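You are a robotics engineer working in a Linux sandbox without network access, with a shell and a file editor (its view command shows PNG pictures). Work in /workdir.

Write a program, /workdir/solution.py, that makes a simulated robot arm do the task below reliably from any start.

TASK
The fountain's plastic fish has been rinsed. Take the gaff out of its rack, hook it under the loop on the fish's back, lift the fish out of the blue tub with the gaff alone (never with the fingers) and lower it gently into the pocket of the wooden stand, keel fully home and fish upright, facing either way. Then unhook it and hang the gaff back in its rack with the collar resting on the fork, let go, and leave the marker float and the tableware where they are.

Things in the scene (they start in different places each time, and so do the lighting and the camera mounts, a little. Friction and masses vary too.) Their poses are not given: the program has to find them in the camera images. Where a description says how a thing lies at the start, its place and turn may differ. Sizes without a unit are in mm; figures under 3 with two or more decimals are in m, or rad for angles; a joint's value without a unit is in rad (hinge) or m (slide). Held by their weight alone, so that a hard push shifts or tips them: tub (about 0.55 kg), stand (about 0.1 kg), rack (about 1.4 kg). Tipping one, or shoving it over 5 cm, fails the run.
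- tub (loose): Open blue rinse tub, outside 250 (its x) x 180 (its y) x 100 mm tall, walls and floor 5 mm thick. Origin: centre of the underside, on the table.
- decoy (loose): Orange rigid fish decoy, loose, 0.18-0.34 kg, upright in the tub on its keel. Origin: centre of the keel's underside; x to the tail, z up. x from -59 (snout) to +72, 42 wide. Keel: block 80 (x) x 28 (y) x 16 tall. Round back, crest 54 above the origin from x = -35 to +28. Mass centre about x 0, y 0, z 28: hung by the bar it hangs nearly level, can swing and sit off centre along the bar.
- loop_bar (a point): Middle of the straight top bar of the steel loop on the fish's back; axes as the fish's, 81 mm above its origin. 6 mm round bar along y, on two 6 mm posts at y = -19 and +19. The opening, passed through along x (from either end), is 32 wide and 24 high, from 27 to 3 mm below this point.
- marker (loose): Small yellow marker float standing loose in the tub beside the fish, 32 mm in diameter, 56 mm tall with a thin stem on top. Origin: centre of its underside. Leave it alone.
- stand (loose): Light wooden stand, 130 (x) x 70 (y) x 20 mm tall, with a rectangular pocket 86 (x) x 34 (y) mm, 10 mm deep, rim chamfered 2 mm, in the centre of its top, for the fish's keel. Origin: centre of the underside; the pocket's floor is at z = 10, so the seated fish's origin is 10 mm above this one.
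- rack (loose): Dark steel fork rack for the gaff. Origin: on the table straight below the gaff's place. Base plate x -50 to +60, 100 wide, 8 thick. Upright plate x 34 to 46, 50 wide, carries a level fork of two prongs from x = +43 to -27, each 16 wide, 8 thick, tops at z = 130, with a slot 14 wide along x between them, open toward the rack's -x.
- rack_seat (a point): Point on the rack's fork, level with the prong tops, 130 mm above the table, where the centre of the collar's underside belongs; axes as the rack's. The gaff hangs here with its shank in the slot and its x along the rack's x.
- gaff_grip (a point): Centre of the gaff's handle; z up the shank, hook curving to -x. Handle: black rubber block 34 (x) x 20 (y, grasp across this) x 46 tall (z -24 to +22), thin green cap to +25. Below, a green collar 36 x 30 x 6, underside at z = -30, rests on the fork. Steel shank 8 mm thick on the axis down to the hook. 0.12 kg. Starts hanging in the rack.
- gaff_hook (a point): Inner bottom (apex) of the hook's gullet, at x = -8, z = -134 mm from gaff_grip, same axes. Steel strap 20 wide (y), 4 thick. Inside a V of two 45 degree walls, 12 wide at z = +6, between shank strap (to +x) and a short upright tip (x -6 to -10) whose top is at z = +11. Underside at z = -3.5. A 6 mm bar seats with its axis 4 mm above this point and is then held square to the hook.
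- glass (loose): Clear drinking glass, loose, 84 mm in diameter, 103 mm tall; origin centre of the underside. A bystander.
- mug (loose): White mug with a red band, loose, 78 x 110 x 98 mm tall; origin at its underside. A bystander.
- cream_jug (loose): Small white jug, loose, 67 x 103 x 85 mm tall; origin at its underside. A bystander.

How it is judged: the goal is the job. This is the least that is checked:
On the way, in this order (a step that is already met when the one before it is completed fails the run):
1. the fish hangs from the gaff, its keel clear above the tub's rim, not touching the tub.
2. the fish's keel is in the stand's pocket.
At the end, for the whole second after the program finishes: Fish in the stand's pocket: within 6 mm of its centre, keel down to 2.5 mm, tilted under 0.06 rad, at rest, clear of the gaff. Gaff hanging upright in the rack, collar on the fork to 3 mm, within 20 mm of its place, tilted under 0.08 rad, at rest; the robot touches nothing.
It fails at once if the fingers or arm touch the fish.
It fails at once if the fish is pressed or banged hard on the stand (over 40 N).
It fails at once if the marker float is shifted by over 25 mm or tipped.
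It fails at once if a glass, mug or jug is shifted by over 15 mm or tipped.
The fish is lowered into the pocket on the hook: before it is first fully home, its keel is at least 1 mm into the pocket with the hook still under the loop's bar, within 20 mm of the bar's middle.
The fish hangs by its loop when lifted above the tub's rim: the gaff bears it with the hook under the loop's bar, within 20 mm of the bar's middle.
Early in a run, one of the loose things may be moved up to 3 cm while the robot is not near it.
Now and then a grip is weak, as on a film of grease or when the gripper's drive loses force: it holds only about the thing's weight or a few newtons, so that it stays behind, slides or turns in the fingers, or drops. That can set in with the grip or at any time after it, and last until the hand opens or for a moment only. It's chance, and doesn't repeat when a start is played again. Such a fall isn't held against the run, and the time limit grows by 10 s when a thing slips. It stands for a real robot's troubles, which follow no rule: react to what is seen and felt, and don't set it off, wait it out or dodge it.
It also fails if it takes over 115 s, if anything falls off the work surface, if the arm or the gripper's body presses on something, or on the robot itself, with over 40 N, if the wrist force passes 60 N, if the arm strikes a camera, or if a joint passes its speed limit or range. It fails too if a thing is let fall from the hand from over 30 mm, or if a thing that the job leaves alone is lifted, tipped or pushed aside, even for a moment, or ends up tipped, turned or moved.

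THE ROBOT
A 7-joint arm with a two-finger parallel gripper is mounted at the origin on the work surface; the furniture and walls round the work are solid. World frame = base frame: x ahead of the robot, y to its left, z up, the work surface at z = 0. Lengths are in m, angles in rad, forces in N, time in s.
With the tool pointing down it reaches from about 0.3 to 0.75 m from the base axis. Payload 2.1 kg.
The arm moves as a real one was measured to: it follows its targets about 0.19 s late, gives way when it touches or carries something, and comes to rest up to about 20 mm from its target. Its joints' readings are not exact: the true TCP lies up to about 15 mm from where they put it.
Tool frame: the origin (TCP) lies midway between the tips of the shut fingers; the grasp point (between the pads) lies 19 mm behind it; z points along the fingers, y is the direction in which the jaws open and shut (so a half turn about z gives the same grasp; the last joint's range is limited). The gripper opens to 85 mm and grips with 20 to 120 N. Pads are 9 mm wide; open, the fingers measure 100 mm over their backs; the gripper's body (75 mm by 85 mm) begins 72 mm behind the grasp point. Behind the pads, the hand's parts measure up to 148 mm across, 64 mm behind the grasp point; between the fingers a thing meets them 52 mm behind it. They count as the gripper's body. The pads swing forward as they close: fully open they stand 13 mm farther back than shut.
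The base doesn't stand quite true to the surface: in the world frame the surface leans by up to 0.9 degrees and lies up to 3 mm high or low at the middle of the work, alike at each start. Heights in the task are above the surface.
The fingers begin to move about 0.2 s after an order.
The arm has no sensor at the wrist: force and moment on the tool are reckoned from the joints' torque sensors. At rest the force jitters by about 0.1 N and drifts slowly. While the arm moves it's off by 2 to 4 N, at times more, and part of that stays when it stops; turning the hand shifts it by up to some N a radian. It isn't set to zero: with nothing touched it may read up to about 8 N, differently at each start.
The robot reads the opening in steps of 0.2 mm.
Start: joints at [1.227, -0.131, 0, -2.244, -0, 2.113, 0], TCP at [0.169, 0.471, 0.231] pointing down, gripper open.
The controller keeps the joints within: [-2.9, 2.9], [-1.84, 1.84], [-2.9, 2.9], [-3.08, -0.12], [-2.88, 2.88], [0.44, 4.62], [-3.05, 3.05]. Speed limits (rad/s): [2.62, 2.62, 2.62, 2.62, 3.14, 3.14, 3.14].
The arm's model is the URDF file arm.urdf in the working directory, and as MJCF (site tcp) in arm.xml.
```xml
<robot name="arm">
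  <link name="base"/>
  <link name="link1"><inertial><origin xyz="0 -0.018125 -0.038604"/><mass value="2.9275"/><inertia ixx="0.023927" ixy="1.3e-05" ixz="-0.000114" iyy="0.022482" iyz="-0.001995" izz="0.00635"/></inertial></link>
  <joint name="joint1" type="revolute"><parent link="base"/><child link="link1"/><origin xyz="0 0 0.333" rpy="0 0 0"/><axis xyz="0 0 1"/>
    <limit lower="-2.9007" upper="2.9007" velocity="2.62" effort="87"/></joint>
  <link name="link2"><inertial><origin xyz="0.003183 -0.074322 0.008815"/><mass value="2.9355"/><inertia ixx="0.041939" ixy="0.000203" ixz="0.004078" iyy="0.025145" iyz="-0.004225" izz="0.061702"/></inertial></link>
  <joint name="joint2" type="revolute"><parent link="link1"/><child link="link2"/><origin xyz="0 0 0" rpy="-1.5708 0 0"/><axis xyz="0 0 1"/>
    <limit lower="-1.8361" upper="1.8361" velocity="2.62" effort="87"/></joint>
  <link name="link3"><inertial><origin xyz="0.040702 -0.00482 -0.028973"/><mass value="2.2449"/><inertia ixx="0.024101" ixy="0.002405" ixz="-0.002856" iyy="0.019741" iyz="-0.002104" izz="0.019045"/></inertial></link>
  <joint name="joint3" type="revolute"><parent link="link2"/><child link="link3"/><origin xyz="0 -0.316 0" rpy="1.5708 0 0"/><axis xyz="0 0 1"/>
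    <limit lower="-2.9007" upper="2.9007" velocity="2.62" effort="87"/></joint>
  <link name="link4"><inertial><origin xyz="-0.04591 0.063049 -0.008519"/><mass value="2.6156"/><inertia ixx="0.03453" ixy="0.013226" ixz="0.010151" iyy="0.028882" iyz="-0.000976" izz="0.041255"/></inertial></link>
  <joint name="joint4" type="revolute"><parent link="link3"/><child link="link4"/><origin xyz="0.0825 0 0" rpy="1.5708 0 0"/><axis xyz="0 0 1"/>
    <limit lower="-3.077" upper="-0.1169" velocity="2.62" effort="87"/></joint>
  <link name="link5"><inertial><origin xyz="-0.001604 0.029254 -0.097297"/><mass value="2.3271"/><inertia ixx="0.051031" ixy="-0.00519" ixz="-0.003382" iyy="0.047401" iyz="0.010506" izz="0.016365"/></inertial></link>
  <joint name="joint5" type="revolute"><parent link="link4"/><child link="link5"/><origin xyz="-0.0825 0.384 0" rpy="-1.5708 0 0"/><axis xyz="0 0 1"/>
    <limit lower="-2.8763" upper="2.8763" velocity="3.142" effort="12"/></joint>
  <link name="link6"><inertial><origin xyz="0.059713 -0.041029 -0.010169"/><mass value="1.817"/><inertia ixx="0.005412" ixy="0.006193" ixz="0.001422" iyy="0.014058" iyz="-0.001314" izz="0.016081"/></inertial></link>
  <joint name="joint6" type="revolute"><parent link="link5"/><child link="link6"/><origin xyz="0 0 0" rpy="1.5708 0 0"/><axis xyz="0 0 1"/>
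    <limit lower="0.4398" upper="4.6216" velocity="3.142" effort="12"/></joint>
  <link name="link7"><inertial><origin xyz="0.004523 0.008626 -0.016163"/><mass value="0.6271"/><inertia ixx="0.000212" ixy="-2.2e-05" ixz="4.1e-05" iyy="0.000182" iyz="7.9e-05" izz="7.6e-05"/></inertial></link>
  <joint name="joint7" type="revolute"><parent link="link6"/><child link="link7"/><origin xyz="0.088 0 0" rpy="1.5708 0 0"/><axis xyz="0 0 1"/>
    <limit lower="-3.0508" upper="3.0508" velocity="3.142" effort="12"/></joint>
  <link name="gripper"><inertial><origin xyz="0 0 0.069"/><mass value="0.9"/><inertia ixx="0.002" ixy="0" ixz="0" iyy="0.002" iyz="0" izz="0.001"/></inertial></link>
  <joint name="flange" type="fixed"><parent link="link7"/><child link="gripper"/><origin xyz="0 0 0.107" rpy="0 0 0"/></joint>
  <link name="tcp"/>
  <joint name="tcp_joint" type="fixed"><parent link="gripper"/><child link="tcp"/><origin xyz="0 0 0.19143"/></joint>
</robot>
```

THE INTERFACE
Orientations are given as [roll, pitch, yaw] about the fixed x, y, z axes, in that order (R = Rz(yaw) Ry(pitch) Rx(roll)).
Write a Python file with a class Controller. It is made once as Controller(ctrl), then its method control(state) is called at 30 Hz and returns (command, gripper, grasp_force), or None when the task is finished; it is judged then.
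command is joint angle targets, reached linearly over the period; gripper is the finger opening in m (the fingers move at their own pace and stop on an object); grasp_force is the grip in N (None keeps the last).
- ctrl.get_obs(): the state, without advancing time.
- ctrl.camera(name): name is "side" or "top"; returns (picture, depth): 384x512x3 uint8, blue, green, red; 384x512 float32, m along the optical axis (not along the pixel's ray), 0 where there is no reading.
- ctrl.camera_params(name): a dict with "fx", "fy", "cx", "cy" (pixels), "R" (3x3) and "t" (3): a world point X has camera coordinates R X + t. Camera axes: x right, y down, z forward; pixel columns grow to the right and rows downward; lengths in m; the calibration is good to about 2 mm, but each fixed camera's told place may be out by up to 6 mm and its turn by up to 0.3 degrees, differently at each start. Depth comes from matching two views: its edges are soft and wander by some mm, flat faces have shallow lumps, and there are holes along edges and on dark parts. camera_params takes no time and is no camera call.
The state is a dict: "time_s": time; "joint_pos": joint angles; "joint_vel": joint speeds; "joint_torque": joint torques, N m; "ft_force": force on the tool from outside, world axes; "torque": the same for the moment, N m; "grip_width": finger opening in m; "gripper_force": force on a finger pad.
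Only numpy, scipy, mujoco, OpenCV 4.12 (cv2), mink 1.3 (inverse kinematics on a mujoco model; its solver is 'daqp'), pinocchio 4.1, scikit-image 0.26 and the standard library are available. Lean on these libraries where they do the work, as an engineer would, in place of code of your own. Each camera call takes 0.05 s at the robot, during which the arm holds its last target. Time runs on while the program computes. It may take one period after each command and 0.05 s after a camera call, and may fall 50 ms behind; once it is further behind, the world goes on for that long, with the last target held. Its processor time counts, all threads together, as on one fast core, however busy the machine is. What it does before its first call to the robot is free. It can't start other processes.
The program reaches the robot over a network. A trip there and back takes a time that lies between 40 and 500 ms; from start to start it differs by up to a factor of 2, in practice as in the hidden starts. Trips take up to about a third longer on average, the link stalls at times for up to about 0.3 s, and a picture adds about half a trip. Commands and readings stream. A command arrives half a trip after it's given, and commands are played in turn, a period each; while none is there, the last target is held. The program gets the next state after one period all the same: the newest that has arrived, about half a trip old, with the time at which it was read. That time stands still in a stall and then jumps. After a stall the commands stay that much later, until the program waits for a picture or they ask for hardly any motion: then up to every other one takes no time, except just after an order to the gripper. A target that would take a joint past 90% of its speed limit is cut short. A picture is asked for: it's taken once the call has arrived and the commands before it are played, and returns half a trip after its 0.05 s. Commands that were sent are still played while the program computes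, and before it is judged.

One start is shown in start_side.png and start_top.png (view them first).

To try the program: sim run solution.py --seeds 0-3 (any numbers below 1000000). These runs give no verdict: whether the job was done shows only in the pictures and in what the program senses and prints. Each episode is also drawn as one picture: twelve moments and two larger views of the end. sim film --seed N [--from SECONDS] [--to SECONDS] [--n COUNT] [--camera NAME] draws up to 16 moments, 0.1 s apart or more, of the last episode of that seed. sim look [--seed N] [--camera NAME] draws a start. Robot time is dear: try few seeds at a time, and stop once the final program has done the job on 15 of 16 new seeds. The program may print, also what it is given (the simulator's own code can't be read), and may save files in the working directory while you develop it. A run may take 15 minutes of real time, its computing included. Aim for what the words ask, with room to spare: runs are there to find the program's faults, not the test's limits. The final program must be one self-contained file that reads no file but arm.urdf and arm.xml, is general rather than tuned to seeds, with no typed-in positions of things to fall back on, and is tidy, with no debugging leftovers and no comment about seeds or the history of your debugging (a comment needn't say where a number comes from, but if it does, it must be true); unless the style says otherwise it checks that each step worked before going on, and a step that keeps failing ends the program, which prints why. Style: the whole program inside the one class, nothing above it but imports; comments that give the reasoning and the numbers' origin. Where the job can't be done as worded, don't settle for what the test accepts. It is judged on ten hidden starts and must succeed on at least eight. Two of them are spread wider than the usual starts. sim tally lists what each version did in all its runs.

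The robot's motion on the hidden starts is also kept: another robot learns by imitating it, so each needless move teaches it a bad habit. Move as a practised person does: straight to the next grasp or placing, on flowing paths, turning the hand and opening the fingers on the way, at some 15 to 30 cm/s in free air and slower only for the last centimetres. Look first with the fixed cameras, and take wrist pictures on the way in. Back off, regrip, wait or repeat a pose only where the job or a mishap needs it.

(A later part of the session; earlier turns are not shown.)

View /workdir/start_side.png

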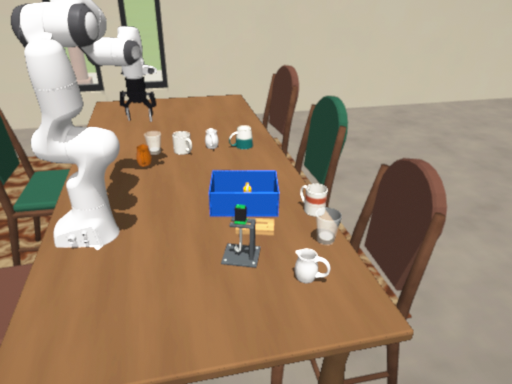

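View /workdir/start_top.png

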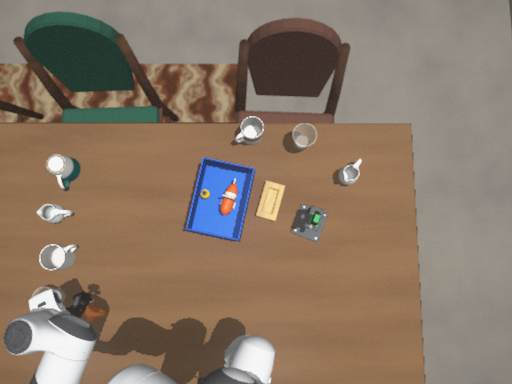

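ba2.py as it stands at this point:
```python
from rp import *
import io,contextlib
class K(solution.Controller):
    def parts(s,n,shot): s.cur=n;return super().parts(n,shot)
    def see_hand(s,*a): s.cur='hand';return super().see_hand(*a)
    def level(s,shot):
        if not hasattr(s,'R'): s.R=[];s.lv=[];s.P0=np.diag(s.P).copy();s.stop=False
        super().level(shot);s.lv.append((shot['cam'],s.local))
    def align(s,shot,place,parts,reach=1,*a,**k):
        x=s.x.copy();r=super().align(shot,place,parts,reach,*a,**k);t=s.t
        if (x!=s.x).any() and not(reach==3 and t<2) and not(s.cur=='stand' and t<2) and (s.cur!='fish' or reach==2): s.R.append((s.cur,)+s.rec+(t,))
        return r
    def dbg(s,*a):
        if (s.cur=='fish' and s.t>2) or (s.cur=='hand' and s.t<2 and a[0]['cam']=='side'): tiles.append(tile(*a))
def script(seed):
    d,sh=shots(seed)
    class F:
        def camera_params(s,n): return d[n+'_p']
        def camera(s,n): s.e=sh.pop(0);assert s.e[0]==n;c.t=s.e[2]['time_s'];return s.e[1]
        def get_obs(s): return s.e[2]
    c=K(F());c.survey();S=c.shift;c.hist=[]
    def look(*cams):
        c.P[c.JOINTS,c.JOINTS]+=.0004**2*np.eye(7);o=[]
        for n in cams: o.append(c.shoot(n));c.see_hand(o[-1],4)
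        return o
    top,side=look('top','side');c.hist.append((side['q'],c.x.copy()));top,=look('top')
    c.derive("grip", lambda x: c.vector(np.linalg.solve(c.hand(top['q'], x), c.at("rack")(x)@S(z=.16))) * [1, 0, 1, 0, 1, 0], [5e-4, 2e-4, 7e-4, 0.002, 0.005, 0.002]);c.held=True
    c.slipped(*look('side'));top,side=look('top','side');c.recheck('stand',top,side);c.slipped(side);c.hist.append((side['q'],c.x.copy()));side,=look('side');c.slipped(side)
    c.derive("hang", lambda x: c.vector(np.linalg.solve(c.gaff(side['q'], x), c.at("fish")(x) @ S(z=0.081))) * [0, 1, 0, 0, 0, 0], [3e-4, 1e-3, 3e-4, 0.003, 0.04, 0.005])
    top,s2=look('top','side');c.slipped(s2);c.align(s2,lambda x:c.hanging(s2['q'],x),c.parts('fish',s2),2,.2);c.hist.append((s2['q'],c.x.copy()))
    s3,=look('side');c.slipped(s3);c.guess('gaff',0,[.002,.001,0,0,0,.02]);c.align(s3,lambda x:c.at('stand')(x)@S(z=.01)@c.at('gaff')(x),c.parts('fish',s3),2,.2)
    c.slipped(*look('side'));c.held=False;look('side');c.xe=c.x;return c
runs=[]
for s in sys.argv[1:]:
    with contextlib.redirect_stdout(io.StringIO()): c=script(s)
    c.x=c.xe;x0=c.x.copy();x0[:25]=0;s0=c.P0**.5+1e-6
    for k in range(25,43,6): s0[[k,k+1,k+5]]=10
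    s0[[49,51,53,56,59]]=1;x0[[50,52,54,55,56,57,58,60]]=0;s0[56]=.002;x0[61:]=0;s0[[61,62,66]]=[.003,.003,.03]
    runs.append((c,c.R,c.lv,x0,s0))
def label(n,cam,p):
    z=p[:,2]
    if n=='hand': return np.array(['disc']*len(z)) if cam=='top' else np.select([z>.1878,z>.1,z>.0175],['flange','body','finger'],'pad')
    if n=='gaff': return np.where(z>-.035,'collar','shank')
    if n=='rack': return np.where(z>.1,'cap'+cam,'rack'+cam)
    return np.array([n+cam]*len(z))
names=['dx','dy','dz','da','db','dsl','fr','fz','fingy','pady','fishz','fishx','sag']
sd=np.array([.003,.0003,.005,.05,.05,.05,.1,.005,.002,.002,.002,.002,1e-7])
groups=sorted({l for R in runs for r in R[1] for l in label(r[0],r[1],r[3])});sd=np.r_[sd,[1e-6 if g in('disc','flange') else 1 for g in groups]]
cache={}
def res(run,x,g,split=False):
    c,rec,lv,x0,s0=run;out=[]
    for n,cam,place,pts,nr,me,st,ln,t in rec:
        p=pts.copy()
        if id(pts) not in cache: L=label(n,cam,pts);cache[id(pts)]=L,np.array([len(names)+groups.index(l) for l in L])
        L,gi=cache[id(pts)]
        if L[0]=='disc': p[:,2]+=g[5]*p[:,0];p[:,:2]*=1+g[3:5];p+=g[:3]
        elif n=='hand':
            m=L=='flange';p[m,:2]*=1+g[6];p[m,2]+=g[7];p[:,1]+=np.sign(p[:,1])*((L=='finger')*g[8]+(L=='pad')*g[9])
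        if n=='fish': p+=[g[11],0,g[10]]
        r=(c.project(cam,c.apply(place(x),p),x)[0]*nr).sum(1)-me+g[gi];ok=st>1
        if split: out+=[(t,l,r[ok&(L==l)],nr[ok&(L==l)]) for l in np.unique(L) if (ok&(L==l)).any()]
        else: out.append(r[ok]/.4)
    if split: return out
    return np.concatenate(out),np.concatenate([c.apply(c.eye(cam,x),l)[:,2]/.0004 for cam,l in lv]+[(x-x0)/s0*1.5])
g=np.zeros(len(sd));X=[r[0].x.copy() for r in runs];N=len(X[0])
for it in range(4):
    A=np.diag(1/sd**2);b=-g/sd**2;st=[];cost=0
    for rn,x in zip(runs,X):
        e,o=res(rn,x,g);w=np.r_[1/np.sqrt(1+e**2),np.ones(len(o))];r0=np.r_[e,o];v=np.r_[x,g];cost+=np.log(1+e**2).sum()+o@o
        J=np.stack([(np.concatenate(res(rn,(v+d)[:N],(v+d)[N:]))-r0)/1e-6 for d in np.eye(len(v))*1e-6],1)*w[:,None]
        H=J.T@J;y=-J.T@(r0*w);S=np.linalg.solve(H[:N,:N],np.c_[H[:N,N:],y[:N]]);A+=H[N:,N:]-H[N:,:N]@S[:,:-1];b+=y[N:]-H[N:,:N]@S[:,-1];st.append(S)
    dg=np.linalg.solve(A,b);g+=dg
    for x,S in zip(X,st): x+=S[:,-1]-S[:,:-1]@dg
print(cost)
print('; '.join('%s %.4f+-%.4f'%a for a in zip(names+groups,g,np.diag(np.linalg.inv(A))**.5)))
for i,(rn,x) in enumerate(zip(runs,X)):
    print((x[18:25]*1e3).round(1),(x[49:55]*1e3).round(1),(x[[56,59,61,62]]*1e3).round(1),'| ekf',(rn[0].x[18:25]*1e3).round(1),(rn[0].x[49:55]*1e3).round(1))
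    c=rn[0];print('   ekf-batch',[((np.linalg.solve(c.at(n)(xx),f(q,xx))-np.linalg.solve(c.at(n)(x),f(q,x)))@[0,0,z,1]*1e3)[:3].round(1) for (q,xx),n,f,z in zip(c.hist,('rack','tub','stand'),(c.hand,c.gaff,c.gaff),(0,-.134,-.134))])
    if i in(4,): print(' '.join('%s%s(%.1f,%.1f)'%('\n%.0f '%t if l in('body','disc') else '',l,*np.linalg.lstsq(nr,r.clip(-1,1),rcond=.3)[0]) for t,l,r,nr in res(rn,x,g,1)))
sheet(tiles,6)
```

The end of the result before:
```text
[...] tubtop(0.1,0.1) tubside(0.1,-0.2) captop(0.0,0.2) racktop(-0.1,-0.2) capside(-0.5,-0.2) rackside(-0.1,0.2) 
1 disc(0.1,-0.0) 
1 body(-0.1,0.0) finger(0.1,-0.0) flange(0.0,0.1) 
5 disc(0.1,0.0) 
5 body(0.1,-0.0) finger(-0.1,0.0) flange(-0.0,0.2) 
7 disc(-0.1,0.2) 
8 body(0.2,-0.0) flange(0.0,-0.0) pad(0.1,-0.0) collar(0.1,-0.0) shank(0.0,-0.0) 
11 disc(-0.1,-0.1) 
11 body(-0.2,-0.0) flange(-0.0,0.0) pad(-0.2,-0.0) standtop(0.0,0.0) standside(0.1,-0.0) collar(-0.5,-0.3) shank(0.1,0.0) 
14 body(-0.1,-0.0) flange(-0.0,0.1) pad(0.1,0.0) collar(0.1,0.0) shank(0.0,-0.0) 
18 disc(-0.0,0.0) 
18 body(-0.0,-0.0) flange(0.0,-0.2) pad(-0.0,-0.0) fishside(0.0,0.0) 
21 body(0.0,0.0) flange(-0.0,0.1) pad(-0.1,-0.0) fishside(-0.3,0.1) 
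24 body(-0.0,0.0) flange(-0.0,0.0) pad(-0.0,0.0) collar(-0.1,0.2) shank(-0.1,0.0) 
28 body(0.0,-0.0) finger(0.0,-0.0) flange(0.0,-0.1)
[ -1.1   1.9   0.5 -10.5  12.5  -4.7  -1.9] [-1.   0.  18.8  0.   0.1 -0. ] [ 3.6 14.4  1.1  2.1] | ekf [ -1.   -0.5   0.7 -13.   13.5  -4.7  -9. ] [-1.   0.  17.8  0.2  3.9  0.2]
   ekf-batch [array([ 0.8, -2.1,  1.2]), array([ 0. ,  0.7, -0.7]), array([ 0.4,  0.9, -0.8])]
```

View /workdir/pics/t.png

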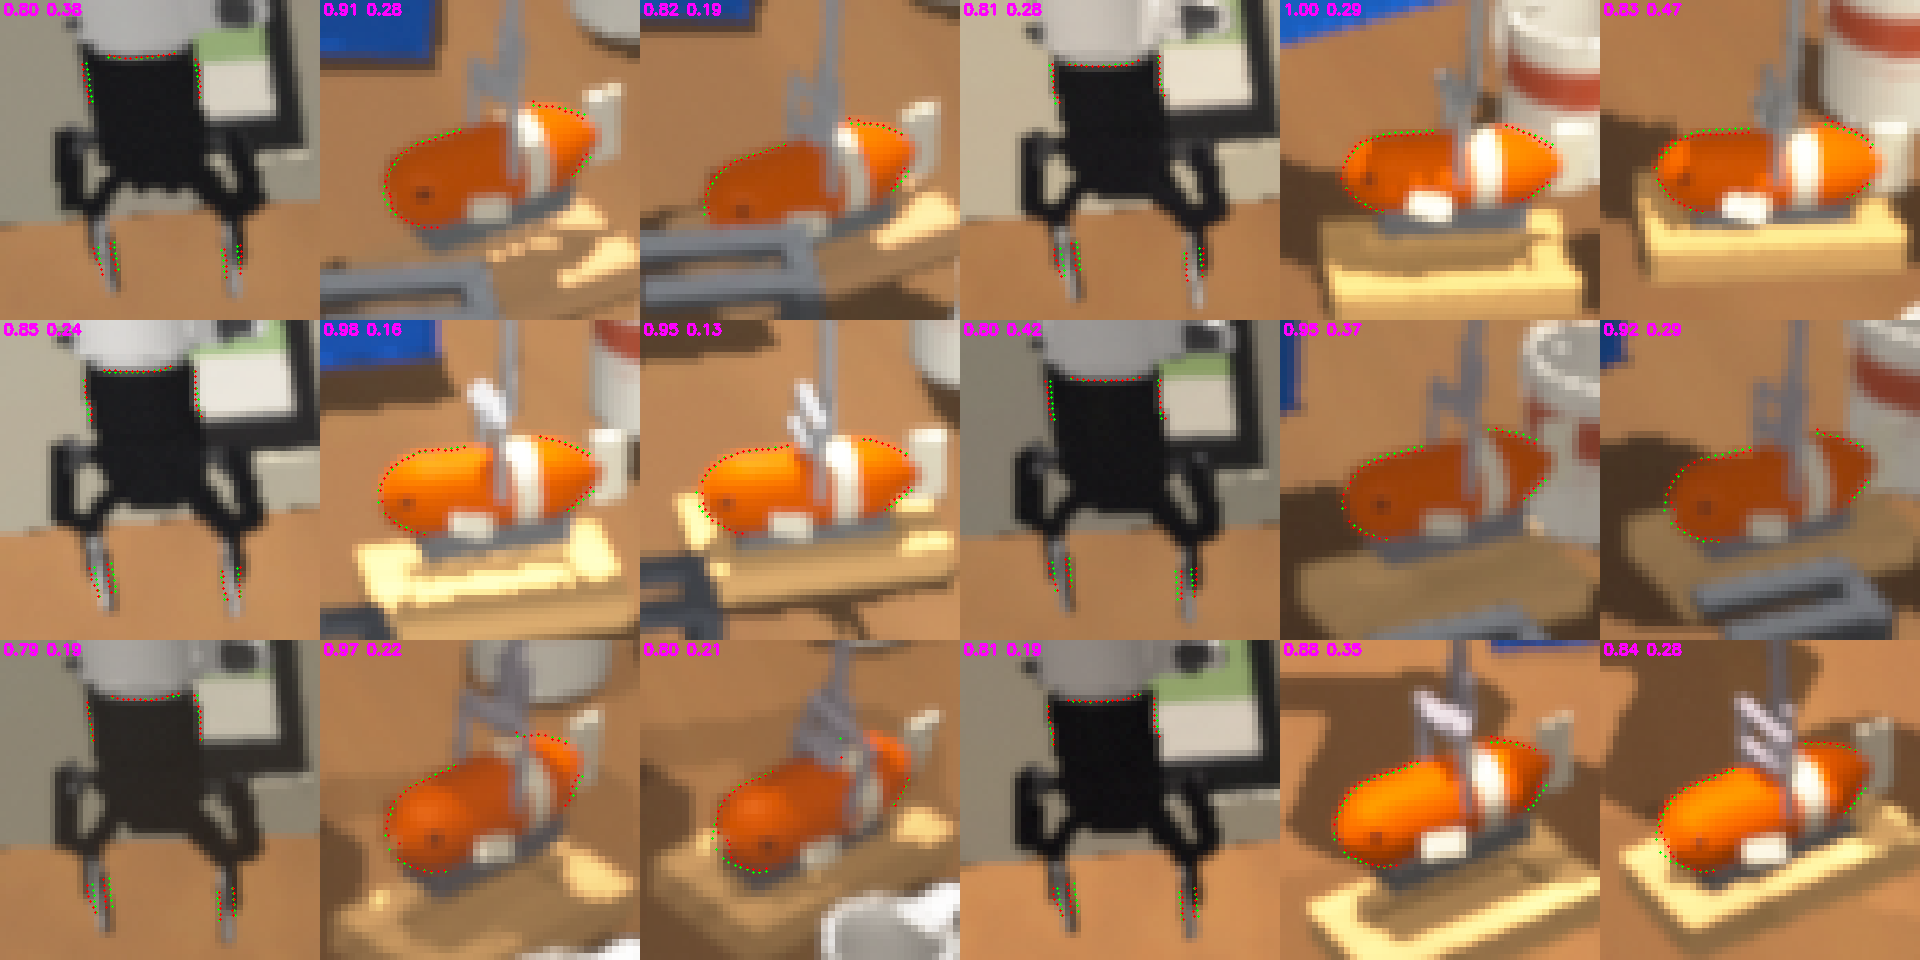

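```bash
cd /workdir; python - <<'E'
s=open('ba2.py').read()
s=s.replace("'sag']","'sag']+['j%d'%i for i in range(1,8)]").replace(".002,.002,.002,.002,1e-7]",".002,.002,.002,1e-7,1e-7]+[.008]*7").replace("[(x-x0)/s0*1.5]","[(x-x0-np.r_[np.zeros(18),g[13:20],np.zeros(len(x)-25)])/s0*1.5]").replace("s0[56]=.002;","s0[56]=.002;s0[18:25]=float(__import__('os').environ['SJ']);").replace("if i in(4,)","if 0")
open('ba2.py','w').write(s)
E
for j in 0.0002 0.003; do (SJ=$j OMP_NUM_THREADS=1 python ba2.py 0 1 2 3 4 5 > ba$j.txt &) ; done; sleep 1; while pgrep -f ba2.py >/dev/null; do sleep 2; [ -s ba0.003.txt -a -s ba0.0002.txt ] && break; done; sleep 20; cat ba0.0002.txt ba0.003.txt
```

```text
2570.8676030967877
dx -0.0016+-0.0004; dy 0.0005+-0.0002; dz 0.0007+-0.0008; da 0.0132+-0.0037; db -0.0019+-0.0012; dsl -0.0805+-0.0102; fr -0.0111+-0.0190; fz 0.0012+-0.0007; fingy 0.0019+-0.0002; pady 0.0013+-0.0003; fishz -0.0000+-0.0003; fishx -0.0000+-0.0000; sag 0.0000+-0.0000; j1 -0.0028+-0.0008; j2 0.0049+-0.0007; j3 0.0025+-0.0008; j4 -0.0060+-0.0008; j5 0.0123+-0.0007; j6 -0.0133+-0.0012; j7 -0.0265+-0.0034; body 0.0123+-0.0153; capside -0.0346+-0.0395; captop 0.0658+-0.0444; collar -0.2290+-0.0326; disc 0.0000+-0.0000; finger -0.1272+-0.0264; fishside -0.1398+-0.0246; flange -0.0000+-0.0000; pad 0.0755+-0.0303; rackside 0.0109+-0.0225; racktop 0.0026+-0.0253; shank 0.0271+-0.0132; standside 0.0394+-0.0208; standtop -0.0103+-0.0189; tubside 0.0316+-0.0210; tubtop 0.0404+-0.0273
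[ -2.8   5.    2.5  -6.   12.3 -13.3 -26.5] [ 1.8  0.  18.3  0.  -8.7  0. ] [ 0.3 -8.4 -0.9  2.1] | ekf [ 0.8  4.9 -0.9 -7.4  8.2 -8.  -5.6] [ 1.3  0.  17.9  0.1 -1.5  0.1]
   ekf-batch [array([ 0.8, -2.5,  1.8]), array([ 0.7, -1. , -0.1]), array([-1.7, -2.7,  0.5])]
[ -2.8   5.1   2.5  -6.   12.3 -13.4 -26.5] [ 0.6  0.  17.5 -0.  -8.5  0. ] [-1.4  9.   0.4  0.7] | ekf [-3.9  6.9  4.6 -5.3  8.9 -8.7 -4.9] [ 0.   0.  16.9 -0.  -2.1  0.2]
   ekf-batch [array([ 0.5, -2.3,  1.1]), array([ 0.8, -0.7, -0.6]), array([-0.9, -0.8, -0.4])]
[ -2.7   4.8   2.5  -6.   12.3 -13.3 -26.5] [ 0.6  0.  19.6  0.  -6.1  0. ] [ 1.1  5.  -1.   1.2] | ekf [  1.6  -2.2   1.   -8.3  10.1 -10.5  -6. ] [-0.   0.1 18.5  0.  -1.6  0.2]
   ekf-batch [array([ 1.2, -3.3,  1.8]), array([-0.1,  0.5,  0.5]), array([-0.4, -1. ,  0.3])]
[ -2.7   4.9   2.5  -6.   12.3 -13.3 -26.5] [ 2.   0.  16.9 -0.   5.3  0. ] [-0.7 -5.3 -1.5  1.2] | ekf [ 0.1  2.2  1.4 -8.3  9.1 -6.3 -8. ] [ 0.4  0.  16.9  0.2  7.   0.2]
   ekf-batch [array([ 1.7, -1.6,  1.4]), array([0.5, 0.1, 1. ]), array([-0.6, -1.5,  1. ])]
[ -2.8   4.9   2.4  -6.1  12.3 -13.3 -26.5] [  5.7   0.   19.4   0.  -10.4  -0. ] [ 1.1 -4.9  3.8  0.4] | ekf [  0.1   2.9  -0.6 -12.    8.9  -5.5  -1.5] [  4.9   0.   18.8   0.1 -10.6   0. ]
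   ekf-batch [array([ 1. , -1. ,  1.7]), array([ 0.6, -0.8,  0.6]), array([-0.9, -1.8,  0.4])]
[ -2.8   4.8   2.4  -6.1  12.3 -13.3 -26.5] [-0.3  0.  18.9  0.  -4.2 -0. ] [ 4.3 37.1 -0.4  3. ] | ekf [ -1.   -0.5   0.7 -13.   13.5  -4.7  -9. ] [-1.   0.  17.8  0.2  3.9  0.2]
   ekf-batch [array([ 1.5, -2.6,  1.5]), array([ 0.2,  2. , -0.1]), array([ 0.3,  0.2, -0.6])]
2453.271319119862
dx -0.0012+-0.0004; dy 0.0005+-0.0002; dz -0.0001+-0.0008; da 0.0104+-0.0036; db -0.0009+-0.0012; dsl -0.0696+-0.0101; fr -0.0197+-0.0190; fz 0.0011+-0.0007; fingy 0.0019+-0.0002; pady 0.0012+-0.0003; fishz 0.0000+-0.0003; fishx -0.0000+-0.0000; sag 0.0000+-0.0000; j1 -0.0023+-0.0012; j2 0.0052+-0.0011; j3 0.0021+-0.0012; j4 -0.0052+-0.0011; j5 0.0119+-0.0011; j6 -0.0137+-0.0014; j7 -0.0270+-0.0035; body 0.0155+-0.0153; capside -0.0338+-0.0395; captop 0.0677+-0.0440; collar -0.2296+-0.0327; disc 0.0000+-0.0000; finger -0.1256+-0.0263; fishside -0.1399+-0.0246; flange -0.0000+-0.0000; pad 0.0745+-0.0304; rackside 0.0109+-0.0225; racktop 0.0025+-0.0253; shank 0.0271+-0.0132; standside 0.0397+-0.0208; standtop -0.0108+-0.0189; tubside 0.0302+-0.0211; tubtop 0.0404+-0.0274
[ -2.3   6.8   1.3  -4.5  11.9 -13.7 -27.5] [ 1.8  0.  18.4  0.  -8.8  0. ] [ 0.4 -8.4 -1.   2. ] | ekf [ 0.8  4.9 -0.9 -7.4  8.2 -8.  -5.6] [ 1.3  0.  17.9  0.1 -1.5  0.1]
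   ekf-batch [array([ 0.9, -2.2,  1.9]), array([ 0.6, -0.9, -0.1]), array([-1.5, -2.4,  0.4])]
[ -4.1  10.    4.2  -3.3  12.1 -14.9 -27.1] [  0.6   0.   17.6  -0.  -10.    0. ] [-1.6  9.4  0.4  0.5] | ekf [-3.9  6.9  4.6 -5.3  8.9 -8.7 -4.9] [ 0.   0.  16.9 -0.  -2.1  0.2]
   ekf-batch [array([ 0.6, -2.7,  1.5]), array([ 1. , -0.8,  0. ]), array([-0.9, -1.1, -0.2])]
[ -1.7   1.5   2.8  -4.9  12.4 -15.3 -27.4] [ 0.5  0.  19.5  0.  -5.5  0. ] [ 1.   5.  -1.   1.3] | ekf [  1.6  -2.2   1.   -8.3  10.1 -10.5  -6. ] [-0.   0.1 18.5  0.  -1.6  0.2]
   ekf-batch [array([ 1.1, -3.1,  1.5]), array([0.1, 0.3, 0.1]), array([-0.3, -1. ,  0. ])]
[ -1.9   5.4   2.5  -4.8   9.1 -13.9 -28. ] [ 1.9  0.  17.3 -0.   6.1  0. ] [-0.3 -6.6 -1.5  1. ] | ekf [ 0.1  2.2  1.4 -8.3  9.1 -6.3 -8. ] [ 0.4  0.  16.9  0.2  7.   0.2]
   ekf-batch [array([ 2.3, -0.7,  1.3]), array([0.7, 1.3, 0.5]), array([ 0. , -0.2,  0.5])]
[ -2.1   5.4   0.9  -6.4  12.9 -13.3 -26.3] [  5.7   0.   19.2   0.  -10.7  -0. ] [ 1.  -5.4  3.7  0.4] | ekf [  0.1   2.9  -0.6 -12.    8.9  -5.5  -1.5] [  4.9   0.   18.8   0.1 -10.6   0. ]
   ekf-batch [array([ 1. , -1.3,  1.8]), array([ 0.7, -1. ,  0.6]), array([-1. , -2.1,  0.6])]
[ -2.2   2.7   0.9  -7.6  13.6 -12.1 -27.6] [-0.3  0.  18.7  0.  -2.7 -0. ] [ 4.3 38.  -0.4  3.1] | ekf [ -1.   -0.5   0.7 -13.   13.5  -4.7  -9. ] [-1.   0.  17.8  0.2  3.9  0.2]
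   ekf-batch [array([ 1.3, -2.6,  1.3]), array([ 0.3,  1.5, -0.4]), array([ 0.1, -0.1, -0.5])]
```

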